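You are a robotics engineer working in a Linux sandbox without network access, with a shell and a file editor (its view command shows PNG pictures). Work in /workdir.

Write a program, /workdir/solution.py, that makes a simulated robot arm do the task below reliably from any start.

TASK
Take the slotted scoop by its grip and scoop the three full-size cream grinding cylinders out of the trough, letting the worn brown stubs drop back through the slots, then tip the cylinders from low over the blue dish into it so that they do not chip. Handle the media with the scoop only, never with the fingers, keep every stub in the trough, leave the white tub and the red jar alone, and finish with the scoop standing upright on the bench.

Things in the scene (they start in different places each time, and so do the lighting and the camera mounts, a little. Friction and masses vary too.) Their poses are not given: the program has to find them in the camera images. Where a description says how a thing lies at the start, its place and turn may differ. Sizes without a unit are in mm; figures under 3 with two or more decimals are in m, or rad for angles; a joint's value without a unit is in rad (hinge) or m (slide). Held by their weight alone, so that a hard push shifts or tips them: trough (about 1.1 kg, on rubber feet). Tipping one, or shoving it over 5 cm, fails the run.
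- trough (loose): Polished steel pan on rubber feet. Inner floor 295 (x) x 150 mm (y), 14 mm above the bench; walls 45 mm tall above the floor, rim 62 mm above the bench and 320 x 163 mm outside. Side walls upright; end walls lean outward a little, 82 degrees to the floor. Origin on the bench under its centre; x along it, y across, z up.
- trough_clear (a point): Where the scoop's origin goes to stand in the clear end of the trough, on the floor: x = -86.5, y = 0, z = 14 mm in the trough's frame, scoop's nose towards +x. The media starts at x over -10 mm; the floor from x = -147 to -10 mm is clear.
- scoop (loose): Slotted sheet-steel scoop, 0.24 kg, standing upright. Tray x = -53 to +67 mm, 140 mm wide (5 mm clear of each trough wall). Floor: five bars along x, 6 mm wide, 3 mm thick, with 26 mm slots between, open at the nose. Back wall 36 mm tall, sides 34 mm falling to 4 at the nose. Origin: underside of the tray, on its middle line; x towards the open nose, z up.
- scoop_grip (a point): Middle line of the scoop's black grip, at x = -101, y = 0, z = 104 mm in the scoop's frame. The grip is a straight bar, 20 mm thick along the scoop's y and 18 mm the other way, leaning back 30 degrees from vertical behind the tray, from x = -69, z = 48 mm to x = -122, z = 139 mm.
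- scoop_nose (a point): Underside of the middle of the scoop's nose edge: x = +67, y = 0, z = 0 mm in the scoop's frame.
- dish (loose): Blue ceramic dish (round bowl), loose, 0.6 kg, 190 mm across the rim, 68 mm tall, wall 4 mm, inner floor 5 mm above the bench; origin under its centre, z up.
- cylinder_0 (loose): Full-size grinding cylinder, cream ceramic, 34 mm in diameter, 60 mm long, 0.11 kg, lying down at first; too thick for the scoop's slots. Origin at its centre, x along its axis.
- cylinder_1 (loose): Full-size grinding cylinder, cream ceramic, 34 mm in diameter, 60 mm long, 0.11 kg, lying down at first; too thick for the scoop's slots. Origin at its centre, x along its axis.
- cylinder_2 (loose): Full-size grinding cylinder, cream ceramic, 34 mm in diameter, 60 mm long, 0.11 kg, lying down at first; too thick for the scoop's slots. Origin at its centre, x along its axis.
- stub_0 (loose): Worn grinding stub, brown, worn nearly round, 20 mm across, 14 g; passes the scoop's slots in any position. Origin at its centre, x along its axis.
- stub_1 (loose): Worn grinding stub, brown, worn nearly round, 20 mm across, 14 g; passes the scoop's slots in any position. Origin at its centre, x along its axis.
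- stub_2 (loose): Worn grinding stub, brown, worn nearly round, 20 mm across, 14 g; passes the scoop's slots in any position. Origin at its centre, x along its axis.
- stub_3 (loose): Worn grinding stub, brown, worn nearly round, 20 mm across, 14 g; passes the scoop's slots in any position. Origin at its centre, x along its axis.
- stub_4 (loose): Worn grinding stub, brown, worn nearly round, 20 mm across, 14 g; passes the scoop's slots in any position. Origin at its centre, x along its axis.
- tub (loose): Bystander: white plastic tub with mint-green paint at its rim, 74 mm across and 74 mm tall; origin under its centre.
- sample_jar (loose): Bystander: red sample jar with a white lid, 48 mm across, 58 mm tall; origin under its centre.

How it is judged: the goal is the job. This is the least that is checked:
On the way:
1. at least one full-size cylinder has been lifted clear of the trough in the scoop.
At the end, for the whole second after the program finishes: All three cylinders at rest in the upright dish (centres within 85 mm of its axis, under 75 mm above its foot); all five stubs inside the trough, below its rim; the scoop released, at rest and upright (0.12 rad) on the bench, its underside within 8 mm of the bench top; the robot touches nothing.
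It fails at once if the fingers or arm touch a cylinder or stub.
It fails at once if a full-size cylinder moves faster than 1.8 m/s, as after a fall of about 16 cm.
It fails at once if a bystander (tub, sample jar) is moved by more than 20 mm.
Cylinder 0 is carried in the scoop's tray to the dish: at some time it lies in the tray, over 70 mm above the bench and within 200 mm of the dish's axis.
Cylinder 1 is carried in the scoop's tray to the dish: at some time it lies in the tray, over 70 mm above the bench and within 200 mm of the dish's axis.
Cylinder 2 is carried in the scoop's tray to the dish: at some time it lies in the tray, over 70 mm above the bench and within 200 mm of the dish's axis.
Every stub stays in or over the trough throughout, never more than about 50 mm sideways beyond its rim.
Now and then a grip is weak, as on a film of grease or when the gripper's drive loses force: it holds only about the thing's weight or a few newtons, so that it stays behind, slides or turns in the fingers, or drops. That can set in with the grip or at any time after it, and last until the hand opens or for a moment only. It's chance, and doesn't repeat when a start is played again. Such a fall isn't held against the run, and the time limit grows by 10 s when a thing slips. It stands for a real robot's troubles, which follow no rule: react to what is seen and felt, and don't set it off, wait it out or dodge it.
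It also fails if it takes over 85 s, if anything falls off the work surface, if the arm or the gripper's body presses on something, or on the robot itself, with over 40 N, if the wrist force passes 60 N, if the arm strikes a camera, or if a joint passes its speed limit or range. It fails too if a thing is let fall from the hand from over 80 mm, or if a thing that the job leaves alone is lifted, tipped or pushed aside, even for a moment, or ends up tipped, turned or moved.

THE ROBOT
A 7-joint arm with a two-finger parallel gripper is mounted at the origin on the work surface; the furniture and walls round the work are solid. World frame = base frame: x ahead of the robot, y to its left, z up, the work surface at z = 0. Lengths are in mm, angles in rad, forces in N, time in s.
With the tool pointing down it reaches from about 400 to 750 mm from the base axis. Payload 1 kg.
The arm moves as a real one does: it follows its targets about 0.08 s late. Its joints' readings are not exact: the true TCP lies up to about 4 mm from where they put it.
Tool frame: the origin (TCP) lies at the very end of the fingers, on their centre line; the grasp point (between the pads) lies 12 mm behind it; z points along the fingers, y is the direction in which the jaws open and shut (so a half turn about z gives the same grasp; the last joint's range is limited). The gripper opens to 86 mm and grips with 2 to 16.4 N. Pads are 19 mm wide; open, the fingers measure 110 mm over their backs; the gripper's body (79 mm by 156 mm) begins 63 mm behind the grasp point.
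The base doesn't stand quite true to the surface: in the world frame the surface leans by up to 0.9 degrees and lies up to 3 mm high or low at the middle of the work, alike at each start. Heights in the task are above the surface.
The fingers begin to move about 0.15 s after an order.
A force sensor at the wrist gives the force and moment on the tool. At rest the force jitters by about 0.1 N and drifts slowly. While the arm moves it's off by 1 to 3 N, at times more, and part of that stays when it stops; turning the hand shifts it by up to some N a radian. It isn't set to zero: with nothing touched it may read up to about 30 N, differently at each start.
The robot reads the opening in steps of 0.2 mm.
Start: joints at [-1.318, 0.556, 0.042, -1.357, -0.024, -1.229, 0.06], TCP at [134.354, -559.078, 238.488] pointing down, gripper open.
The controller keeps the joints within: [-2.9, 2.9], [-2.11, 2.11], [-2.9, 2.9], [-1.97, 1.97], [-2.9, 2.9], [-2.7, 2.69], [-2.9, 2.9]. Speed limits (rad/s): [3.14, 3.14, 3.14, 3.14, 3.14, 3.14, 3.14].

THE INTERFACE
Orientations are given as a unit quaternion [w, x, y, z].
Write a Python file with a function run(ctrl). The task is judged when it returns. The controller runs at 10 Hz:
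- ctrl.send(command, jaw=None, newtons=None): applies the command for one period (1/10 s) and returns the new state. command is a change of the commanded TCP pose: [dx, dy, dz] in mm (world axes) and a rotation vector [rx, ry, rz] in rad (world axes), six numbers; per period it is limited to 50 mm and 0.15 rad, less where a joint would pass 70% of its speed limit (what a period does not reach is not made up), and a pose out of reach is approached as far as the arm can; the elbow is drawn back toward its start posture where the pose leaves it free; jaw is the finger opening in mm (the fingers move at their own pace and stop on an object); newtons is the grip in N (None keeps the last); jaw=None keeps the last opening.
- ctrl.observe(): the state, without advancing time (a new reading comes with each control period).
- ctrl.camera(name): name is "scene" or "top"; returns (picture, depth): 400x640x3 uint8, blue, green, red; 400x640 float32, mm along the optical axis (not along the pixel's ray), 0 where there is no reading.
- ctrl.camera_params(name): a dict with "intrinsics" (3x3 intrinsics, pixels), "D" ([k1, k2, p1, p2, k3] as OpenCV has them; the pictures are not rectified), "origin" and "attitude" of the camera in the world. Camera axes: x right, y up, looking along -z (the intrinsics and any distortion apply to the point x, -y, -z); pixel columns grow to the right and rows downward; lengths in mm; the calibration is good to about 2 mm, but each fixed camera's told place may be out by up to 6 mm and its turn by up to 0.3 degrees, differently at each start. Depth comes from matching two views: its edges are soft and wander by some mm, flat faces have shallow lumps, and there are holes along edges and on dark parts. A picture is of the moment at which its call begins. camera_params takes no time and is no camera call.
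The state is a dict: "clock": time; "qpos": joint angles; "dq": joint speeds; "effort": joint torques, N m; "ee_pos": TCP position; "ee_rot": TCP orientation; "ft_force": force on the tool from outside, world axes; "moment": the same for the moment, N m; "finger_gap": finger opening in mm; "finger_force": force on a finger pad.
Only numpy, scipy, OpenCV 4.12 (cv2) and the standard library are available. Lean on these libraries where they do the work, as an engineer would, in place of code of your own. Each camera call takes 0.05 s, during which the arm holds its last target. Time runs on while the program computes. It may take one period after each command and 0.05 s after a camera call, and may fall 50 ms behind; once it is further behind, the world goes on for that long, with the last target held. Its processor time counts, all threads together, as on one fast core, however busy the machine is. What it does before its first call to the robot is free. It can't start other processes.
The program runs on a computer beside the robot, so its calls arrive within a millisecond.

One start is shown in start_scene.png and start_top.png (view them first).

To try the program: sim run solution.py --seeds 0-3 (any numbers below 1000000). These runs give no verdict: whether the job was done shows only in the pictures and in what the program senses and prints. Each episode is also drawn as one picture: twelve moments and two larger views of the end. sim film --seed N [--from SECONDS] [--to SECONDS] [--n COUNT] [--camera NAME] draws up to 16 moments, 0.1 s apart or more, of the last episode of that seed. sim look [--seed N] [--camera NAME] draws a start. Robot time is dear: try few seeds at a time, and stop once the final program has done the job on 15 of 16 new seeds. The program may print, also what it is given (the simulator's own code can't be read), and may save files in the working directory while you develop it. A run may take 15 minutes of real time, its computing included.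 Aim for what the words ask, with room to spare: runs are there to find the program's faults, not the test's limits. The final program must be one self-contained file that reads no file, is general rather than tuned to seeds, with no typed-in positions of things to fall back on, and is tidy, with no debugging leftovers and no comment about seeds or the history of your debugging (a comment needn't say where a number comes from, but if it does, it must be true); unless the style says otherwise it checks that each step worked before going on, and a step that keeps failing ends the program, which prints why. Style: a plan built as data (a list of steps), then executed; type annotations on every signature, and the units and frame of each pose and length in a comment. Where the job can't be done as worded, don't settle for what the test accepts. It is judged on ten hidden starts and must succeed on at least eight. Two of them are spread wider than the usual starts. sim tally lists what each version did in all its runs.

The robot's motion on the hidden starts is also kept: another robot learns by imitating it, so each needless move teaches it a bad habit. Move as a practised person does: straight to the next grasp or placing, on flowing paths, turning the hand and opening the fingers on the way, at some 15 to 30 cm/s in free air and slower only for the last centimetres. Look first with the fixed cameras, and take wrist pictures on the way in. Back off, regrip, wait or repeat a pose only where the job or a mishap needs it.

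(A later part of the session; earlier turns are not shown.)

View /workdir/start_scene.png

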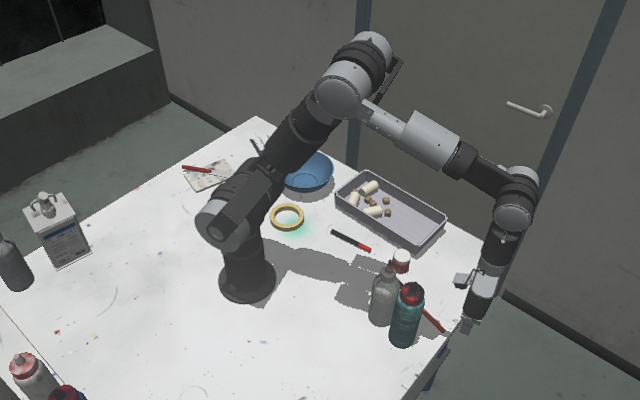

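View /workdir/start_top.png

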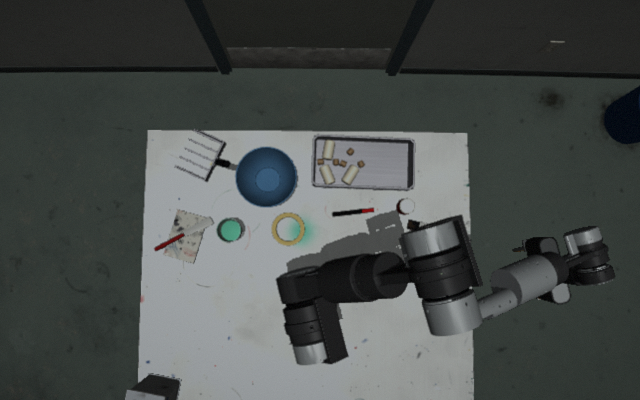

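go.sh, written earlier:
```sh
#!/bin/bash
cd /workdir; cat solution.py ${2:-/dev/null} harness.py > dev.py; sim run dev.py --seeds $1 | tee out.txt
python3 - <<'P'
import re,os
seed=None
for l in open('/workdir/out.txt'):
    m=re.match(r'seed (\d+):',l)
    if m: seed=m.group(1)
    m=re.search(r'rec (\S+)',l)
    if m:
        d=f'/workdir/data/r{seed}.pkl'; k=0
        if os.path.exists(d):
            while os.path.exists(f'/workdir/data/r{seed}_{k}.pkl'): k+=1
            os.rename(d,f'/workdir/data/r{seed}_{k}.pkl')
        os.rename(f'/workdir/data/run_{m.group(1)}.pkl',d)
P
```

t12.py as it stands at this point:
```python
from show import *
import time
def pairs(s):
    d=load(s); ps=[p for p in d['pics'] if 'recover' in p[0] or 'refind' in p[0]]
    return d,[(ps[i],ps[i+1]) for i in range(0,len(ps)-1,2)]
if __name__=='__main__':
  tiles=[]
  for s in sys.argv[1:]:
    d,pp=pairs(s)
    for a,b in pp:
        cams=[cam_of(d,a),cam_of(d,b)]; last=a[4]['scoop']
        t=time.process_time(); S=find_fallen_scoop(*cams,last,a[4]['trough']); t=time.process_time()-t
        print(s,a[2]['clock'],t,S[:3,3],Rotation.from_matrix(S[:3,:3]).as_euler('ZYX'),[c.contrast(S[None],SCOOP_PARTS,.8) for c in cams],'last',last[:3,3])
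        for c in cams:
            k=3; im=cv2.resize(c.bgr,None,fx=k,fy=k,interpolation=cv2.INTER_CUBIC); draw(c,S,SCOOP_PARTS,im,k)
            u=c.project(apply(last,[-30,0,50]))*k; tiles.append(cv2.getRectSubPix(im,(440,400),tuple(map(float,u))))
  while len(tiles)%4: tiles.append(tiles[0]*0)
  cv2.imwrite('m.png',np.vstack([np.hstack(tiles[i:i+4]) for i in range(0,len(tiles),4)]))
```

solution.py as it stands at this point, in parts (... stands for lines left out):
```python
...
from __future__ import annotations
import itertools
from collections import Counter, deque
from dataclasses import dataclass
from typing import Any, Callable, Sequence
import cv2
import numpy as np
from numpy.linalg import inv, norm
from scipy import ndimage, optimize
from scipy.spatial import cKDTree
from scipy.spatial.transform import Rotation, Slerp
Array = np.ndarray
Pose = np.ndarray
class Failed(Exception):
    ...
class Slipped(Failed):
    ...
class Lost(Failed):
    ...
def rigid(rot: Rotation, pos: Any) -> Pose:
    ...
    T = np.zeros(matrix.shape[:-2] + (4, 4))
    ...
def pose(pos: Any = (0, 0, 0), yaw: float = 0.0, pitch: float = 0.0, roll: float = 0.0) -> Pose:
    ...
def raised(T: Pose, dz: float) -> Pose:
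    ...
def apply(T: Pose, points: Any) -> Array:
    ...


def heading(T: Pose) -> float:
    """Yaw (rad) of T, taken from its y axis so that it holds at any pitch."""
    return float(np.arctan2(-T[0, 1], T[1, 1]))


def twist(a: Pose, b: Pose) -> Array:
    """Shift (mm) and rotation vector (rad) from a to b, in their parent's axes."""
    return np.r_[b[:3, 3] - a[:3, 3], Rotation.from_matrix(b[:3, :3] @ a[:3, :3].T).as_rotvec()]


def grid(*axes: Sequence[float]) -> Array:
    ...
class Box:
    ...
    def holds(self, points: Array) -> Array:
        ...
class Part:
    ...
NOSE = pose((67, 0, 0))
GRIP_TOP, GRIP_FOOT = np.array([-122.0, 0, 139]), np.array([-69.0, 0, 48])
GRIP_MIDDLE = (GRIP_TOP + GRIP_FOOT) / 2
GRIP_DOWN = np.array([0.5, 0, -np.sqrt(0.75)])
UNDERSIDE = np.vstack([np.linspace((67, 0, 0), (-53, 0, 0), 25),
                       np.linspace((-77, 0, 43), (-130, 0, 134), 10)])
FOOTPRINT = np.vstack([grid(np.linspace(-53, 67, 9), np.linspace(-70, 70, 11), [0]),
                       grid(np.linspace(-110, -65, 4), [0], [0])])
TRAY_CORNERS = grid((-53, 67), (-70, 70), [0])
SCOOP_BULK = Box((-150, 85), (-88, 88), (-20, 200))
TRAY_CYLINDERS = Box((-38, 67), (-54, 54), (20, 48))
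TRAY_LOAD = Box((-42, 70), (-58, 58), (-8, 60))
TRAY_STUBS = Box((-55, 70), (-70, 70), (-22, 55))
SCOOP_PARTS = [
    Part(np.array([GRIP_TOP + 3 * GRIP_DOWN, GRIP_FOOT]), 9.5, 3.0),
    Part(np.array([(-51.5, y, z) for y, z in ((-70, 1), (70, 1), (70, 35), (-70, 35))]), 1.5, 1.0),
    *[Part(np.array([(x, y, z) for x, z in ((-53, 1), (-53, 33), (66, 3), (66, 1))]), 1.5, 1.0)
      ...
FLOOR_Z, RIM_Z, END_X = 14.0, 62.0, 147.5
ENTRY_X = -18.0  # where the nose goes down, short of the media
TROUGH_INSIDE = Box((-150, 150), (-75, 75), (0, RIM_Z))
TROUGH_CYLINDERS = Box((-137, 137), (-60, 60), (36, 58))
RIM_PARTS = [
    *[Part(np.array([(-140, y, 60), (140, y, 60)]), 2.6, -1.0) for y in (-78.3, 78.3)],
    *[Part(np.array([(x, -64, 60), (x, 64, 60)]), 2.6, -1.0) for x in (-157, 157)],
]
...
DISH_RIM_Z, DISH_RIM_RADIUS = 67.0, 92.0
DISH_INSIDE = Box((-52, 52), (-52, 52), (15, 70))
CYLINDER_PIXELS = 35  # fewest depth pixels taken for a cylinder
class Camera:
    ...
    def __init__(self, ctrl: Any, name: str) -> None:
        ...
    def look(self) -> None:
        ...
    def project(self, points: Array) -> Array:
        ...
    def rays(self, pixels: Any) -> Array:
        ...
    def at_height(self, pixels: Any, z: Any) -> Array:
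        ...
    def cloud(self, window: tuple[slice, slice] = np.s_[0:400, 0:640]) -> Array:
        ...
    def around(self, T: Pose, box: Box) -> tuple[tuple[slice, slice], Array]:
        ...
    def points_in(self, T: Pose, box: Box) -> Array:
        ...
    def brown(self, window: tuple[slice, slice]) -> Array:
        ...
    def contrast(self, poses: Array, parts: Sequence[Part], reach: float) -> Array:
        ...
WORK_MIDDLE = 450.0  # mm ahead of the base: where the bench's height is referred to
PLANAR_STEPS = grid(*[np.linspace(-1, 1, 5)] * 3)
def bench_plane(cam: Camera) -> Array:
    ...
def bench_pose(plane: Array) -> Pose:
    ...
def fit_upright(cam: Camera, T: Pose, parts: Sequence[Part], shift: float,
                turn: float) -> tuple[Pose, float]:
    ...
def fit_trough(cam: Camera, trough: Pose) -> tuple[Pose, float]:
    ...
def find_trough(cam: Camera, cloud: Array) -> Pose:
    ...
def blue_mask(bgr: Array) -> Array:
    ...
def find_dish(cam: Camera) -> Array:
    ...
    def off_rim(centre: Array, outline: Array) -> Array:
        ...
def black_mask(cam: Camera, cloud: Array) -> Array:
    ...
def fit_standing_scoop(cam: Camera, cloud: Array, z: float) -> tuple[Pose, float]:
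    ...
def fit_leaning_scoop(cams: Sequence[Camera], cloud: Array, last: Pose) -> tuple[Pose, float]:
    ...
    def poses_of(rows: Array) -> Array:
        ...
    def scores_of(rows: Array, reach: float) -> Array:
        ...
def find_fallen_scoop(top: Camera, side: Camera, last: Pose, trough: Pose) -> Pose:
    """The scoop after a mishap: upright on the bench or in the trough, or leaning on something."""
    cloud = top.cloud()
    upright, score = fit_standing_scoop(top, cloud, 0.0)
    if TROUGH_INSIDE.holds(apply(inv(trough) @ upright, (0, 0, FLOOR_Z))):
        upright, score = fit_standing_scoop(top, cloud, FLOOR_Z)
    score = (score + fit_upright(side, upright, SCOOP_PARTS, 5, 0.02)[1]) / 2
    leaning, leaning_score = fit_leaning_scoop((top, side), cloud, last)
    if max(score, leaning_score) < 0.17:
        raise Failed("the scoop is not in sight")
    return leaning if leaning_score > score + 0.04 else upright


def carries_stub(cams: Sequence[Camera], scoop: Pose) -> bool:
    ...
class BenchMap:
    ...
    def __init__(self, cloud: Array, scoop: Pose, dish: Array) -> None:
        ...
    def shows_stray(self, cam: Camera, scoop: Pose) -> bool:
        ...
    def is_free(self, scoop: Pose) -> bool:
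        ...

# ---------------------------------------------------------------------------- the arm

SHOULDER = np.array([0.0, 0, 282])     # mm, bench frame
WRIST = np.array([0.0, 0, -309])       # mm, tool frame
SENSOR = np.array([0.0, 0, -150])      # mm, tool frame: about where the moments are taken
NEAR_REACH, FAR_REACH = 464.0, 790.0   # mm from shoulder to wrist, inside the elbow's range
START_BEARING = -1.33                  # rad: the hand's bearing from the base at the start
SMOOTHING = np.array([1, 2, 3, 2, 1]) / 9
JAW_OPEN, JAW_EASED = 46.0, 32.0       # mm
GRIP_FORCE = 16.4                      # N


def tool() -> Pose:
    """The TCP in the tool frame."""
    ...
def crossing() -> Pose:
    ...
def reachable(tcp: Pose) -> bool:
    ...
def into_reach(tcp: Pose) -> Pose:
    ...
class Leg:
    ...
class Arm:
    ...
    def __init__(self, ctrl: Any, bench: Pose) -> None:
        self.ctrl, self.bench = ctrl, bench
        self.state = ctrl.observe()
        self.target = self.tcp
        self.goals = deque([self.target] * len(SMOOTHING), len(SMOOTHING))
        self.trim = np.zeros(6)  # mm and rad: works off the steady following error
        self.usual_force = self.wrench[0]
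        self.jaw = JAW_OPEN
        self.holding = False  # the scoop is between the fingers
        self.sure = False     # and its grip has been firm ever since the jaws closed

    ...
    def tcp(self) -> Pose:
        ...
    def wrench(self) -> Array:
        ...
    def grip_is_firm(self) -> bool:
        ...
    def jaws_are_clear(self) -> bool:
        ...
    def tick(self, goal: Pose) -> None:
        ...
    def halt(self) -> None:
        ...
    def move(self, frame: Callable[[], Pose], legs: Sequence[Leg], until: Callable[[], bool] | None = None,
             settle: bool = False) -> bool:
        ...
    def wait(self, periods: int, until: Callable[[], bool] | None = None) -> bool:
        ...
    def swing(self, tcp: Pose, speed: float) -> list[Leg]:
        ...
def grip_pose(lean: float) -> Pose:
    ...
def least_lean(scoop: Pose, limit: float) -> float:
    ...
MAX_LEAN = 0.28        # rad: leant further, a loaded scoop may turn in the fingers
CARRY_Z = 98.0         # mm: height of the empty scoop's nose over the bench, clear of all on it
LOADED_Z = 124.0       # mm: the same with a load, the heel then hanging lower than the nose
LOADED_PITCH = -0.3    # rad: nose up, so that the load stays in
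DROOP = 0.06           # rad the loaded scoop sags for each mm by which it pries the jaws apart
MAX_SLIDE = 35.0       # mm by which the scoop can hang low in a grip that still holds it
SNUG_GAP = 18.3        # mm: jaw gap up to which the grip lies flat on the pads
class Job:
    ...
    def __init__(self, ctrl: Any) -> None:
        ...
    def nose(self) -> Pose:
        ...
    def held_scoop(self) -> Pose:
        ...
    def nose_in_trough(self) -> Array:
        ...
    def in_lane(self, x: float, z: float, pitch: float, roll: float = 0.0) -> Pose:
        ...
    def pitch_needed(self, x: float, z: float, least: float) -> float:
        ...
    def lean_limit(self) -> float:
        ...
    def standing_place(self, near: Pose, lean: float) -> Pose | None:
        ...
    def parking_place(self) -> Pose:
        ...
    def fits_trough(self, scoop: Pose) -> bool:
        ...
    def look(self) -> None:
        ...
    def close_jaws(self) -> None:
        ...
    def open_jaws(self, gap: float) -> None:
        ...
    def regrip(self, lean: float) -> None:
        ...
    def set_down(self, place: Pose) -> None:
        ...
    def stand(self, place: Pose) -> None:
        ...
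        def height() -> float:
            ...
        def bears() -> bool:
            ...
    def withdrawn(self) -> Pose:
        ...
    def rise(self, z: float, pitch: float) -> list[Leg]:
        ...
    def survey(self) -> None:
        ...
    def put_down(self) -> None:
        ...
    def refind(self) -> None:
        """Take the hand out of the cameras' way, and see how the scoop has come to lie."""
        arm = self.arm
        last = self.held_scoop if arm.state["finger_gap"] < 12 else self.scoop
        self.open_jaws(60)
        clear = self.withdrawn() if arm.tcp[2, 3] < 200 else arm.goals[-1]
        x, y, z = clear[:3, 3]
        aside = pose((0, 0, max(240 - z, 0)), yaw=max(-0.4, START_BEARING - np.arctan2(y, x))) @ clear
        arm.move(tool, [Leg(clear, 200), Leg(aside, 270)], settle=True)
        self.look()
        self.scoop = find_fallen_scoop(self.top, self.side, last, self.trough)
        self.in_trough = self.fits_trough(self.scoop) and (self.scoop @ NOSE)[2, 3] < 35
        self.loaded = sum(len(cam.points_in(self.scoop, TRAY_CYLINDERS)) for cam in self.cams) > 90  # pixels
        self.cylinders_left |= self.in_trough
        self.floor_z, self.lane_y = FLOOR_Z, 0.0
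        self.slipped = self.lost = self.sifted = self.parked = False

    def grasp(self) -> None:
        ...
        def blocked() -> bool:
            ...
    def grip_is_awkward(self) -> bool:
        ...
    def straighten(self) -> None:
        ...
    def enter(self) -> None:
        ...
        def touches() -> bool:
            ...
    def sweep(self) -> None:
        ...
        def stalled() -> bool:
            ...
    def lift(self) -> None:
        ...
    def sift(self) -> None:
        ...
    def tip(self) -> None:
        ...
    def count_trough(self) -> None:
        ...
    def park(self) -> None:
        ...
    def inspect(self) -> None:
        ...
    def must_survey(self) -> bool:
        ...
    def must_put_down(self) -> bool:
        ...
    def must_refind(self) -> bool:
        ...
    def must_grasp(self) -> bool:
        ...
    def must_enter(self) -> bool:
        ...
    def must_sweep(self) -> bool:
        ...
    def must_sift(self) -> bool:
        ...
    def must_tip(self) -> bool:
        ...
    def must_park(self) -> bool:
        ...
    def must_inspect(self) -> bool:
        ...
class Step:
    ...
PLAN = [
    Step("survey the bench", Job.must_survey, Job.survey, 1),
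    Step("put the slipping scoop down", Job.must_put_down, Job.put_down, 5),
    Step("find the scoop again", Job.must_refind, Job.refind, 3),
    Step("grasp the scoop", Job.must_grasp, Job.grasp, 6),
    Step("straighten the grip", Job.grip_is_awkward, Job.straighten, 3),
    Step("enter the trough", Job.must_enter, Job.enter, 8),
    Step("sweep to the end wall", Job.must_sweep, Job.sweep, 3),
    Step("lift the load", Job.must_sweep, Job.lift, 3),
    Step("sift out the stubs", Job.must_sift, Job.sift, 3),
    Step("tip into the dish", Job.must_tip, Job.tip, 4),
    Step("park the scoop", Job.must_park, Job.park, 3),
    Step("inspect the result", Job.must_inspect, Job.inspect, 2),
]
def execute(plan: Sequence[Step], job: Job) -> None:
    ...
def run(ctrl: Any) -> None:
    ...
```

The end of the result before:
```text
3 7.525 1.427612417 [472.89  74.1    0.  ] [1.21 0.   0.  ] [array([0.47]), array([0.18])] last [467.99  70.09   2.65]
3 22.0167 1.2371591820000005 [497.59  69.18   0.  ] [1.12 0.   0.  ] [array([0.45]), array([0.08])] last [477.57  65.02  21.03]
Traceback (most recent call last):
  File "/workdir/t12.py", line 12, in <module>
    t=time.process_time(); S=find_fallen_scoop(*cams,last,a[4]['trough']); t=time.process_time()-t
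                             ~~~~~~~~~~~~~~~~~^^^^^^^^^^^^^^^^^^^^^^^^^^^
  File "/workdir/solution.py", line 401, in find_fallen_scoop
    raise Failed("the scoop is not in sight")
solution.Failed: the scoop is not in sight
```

```bash
cd /workdir && python3 - <<'E'
s=open('solution.py').read()
s=s.replace("START_BEARING = -1.33                  # rad: the hand's bearing from the base at the start\n","")
s=s.replace("        self.target = self.tcp\n","        self.start = self.target = self.tcp\n")
s=s.replace('''        x, y, z = clear[:3, 3]
        aside = pose((0, 0, max(240 - z, 0)), yaw=max(-0.4, START_BEARING - np.arctan2(y, x))) @ clear
''','''        turn = np.clip(bearing(arm.start) - bearing(clear), -0.4, 0.4)  # rad, round the base
        aside = pose((0, 0, max(arm.start[2, 3] - clear[2, 3], 0)), turn) @ clear
''')
s=s.replace('''def twist(a''','''def bearing(T: Pose) -> float:
    """Direction (rad) in which T lies from its parent's z axis."""
    return float(np.arctan2(T[1, 3], T[0, 3]))


def twist(a''')
open('solution.py','w').write(s)
t=open('t12.py').read()
t=t.replace("t=time.process_time(); S=find_fallen_scoop(*cams,last,a[4]['trough']); t=time.process_time()-t","t=time.process_time()\n        try: S=find_fallen_scoop(*cams,last,a[4]['trough'])\n        except Failed as e: print(e); S=last\n        t=time.process_time()-t")
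open('t12.py','w').write(t)
E
python3 t12.py 3 4
```

View /workdir/m.png

```text
3 7.525 1.4138032329999999 [472.89  74.1    0.  ] [1.21 0.   0.  ] [array([0.47]), array([0.18])] last [467.99  70.09   2.65]
3 22.0167 1.167622985 [497.59  69.18   0.  ] [1.12 0.   0.  ] [array([0.45]), array([0.08])] last [477.57  65.02  21.03]
the scoop is not in sight
4 12.3333 1.4319173989999996 [ 404.74 -336.42   10.86] [ 1.47  0.09 -0.  ] [array([0.01]), array([0.25])] last [ 404.74 -336.42   10.86]
4 18.5083 1.1159345889999992 [ 402.77 -324.72    9.81] [1.32 0.02 0.08] [array([0.42]), array([0.32])] last [ 484.46 -334.57  -34.06]
```

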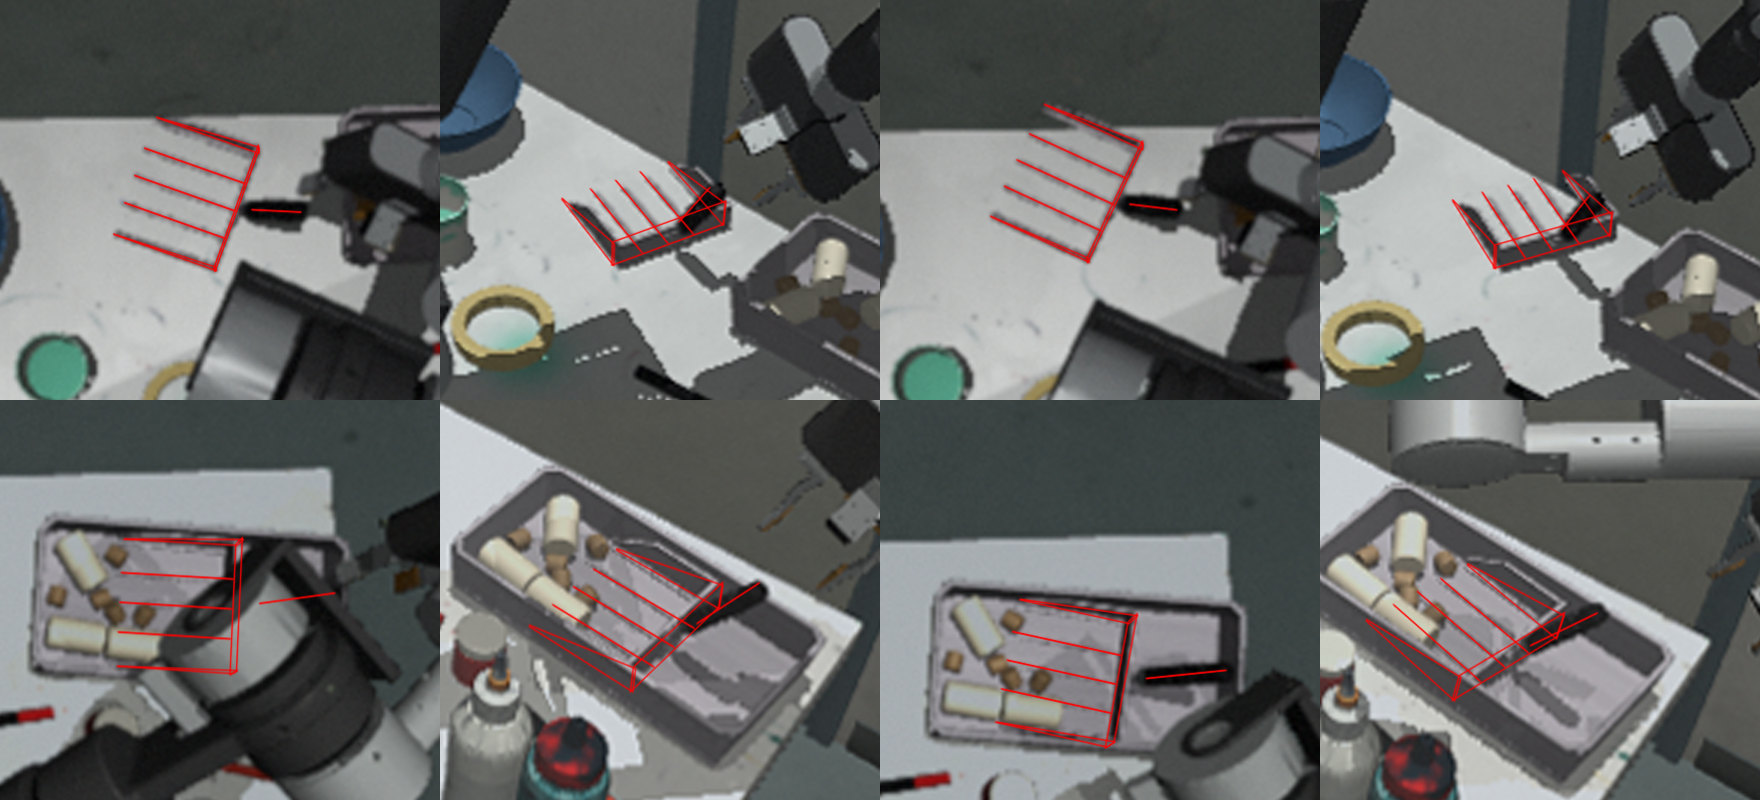

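```bash
cd /workdir && python3 - <<'E'
s=open('solution.py').read()
a='''        upright, score = fit_standing_scoop(top, cloud, FLOOR_Z)
'''
assert a in s
s=s.replace(a,a+'''        if abs(heading(inv(trough) @ upright)) < 0.2:
            upright = pose(apply(upright, GRIP_MIDDLE), heading(trough)) @ pose(-GRIP_MIDDLE)
''')
a='''    return leaning if leaning_score > score + 0.04 else upright
'''
s=s.replace(a,'''    differs = leaning[2, 2] < np.cos(0.12) or norm(twist(upright, leaning)[:3]) > 20
    return leaning if differs and leaning_score > score + 0.04 else upright
''')
open('solution.py','w').write(s)
E
python3 t12.py 4
cat > inj_base.py <<'E'

# ---- fault injection (development only) ----
import sys as _s
_inner=run
class _Weak:
    """cases (where, delay, ticks, newtons or 'drop'), one after another"""
    def __init__(s,c,cases): s.c=c; s.cases=list(cases); s.k=0; s.left=None
    def __getattr__(s,a): return getattr(s.c,a)
    def send(s,cmd,jaw=None,newtons=None):
        f=_s._getframe(1); names=[]
        while f: names.append(f.f_code.co_name); f=f.f_back
        if s.cases:
            where,delay,ticks,n=s.cases[0]
            if s.left is None and where in names:
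                s.k+=1
                if s.k>delay: s.left=ticks; print('INJECT',s.cases[0],'at %.1f'%s.c.observe()['clock'])
            if s.left is not None:
                s.left-=1
                if s.left<0 or jaw>25: s.left=None; s.k=0; s.cases.pop(0)
                elif n=='drop': jaw=26.0
                else: newtons=n
        return s.c.send(cmd,jaw,newtons)
_survey=Job.survey
def _sv(self):
    _survey(self)
    self.trough=self.trough@pose((0,SHIFT,0))
Job.survey=_sv
def run(ctrl):
    _inner(_Weak(ctrl,CASES))
E
cat > inj.sh <<'E'
#!/bin/bash
cd /workdir; (cat inj_base.py; echo "CASES=$2"; echo "SHIFT=${3:-0}"; echo "$4") > inj.py; ./go.sh $1 inj.py
E
chmod +x inj.sh
./inj.sh 3 "[('enter',0,3,10.0),('enter',14,999,2.0),('sweep',10,999,10.0),('park',6,999,10.0)]" 9
```

```text
the scoop is not in sight
4 12.3333 1.5854152970000002 [ 404.74 -336.42   10.86] [ 1.47  0.09 -0.  ] [array([0.01]), array([0.25])] last [ 404.74 -336.42   10.86]
4 18.5083 1.112117434 [ 402.77 -324.72    9.81] [1.32 0.02 0.08] [array([0.42]), array([0.32])] last [ 484.46 -334.57  -34.06]
seed 3: ran (41.38 s, 0.97 s of it while the program computed)
  peaks : {'wrist_N': 12.87, 'joint_speed': 0.46}
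    INJECT ('enter', 0, 3, 10.0) at 4.5
    4.6 s, enter the trough: the grip gave way
    INJECT ('enter', 14, 999, 2.0) at 7.4
    7.5 s, enter the trough: the grip gave way
    15.7 s, enter the trough: the scoop caught on the trough's rim
    INJECT ('sweep', 10, 999, 10.0) at 18.2
    18.3 s, sweep to the end wall: the grip gave way
    INJECT ('park', 6, 999, 10.0) at 30.2
    30.3 s, park the scoop: the grip gave way
    30.4 s, put the slipping scoop down: the hand or the scoop struck something
    30.5 s, put the slipping scoop down: the hand or the scoop struck something
    30.6 s, put the slipping scoop down: the hand or the scoop struck something
    30.7 s, put the slipping scoop down: the hand or the scoop struck something
    Done: the load is in the dish and the scoop stands on the bench.
    lean 0.06 floor 14.0 wall 150.3 lane 0.0 rec 2220_202_14142 gap 17.9..33.0 q4 -1.93..-0.71 q7 -0.71..0.82 q3 -0.05..0.43
1 run
```

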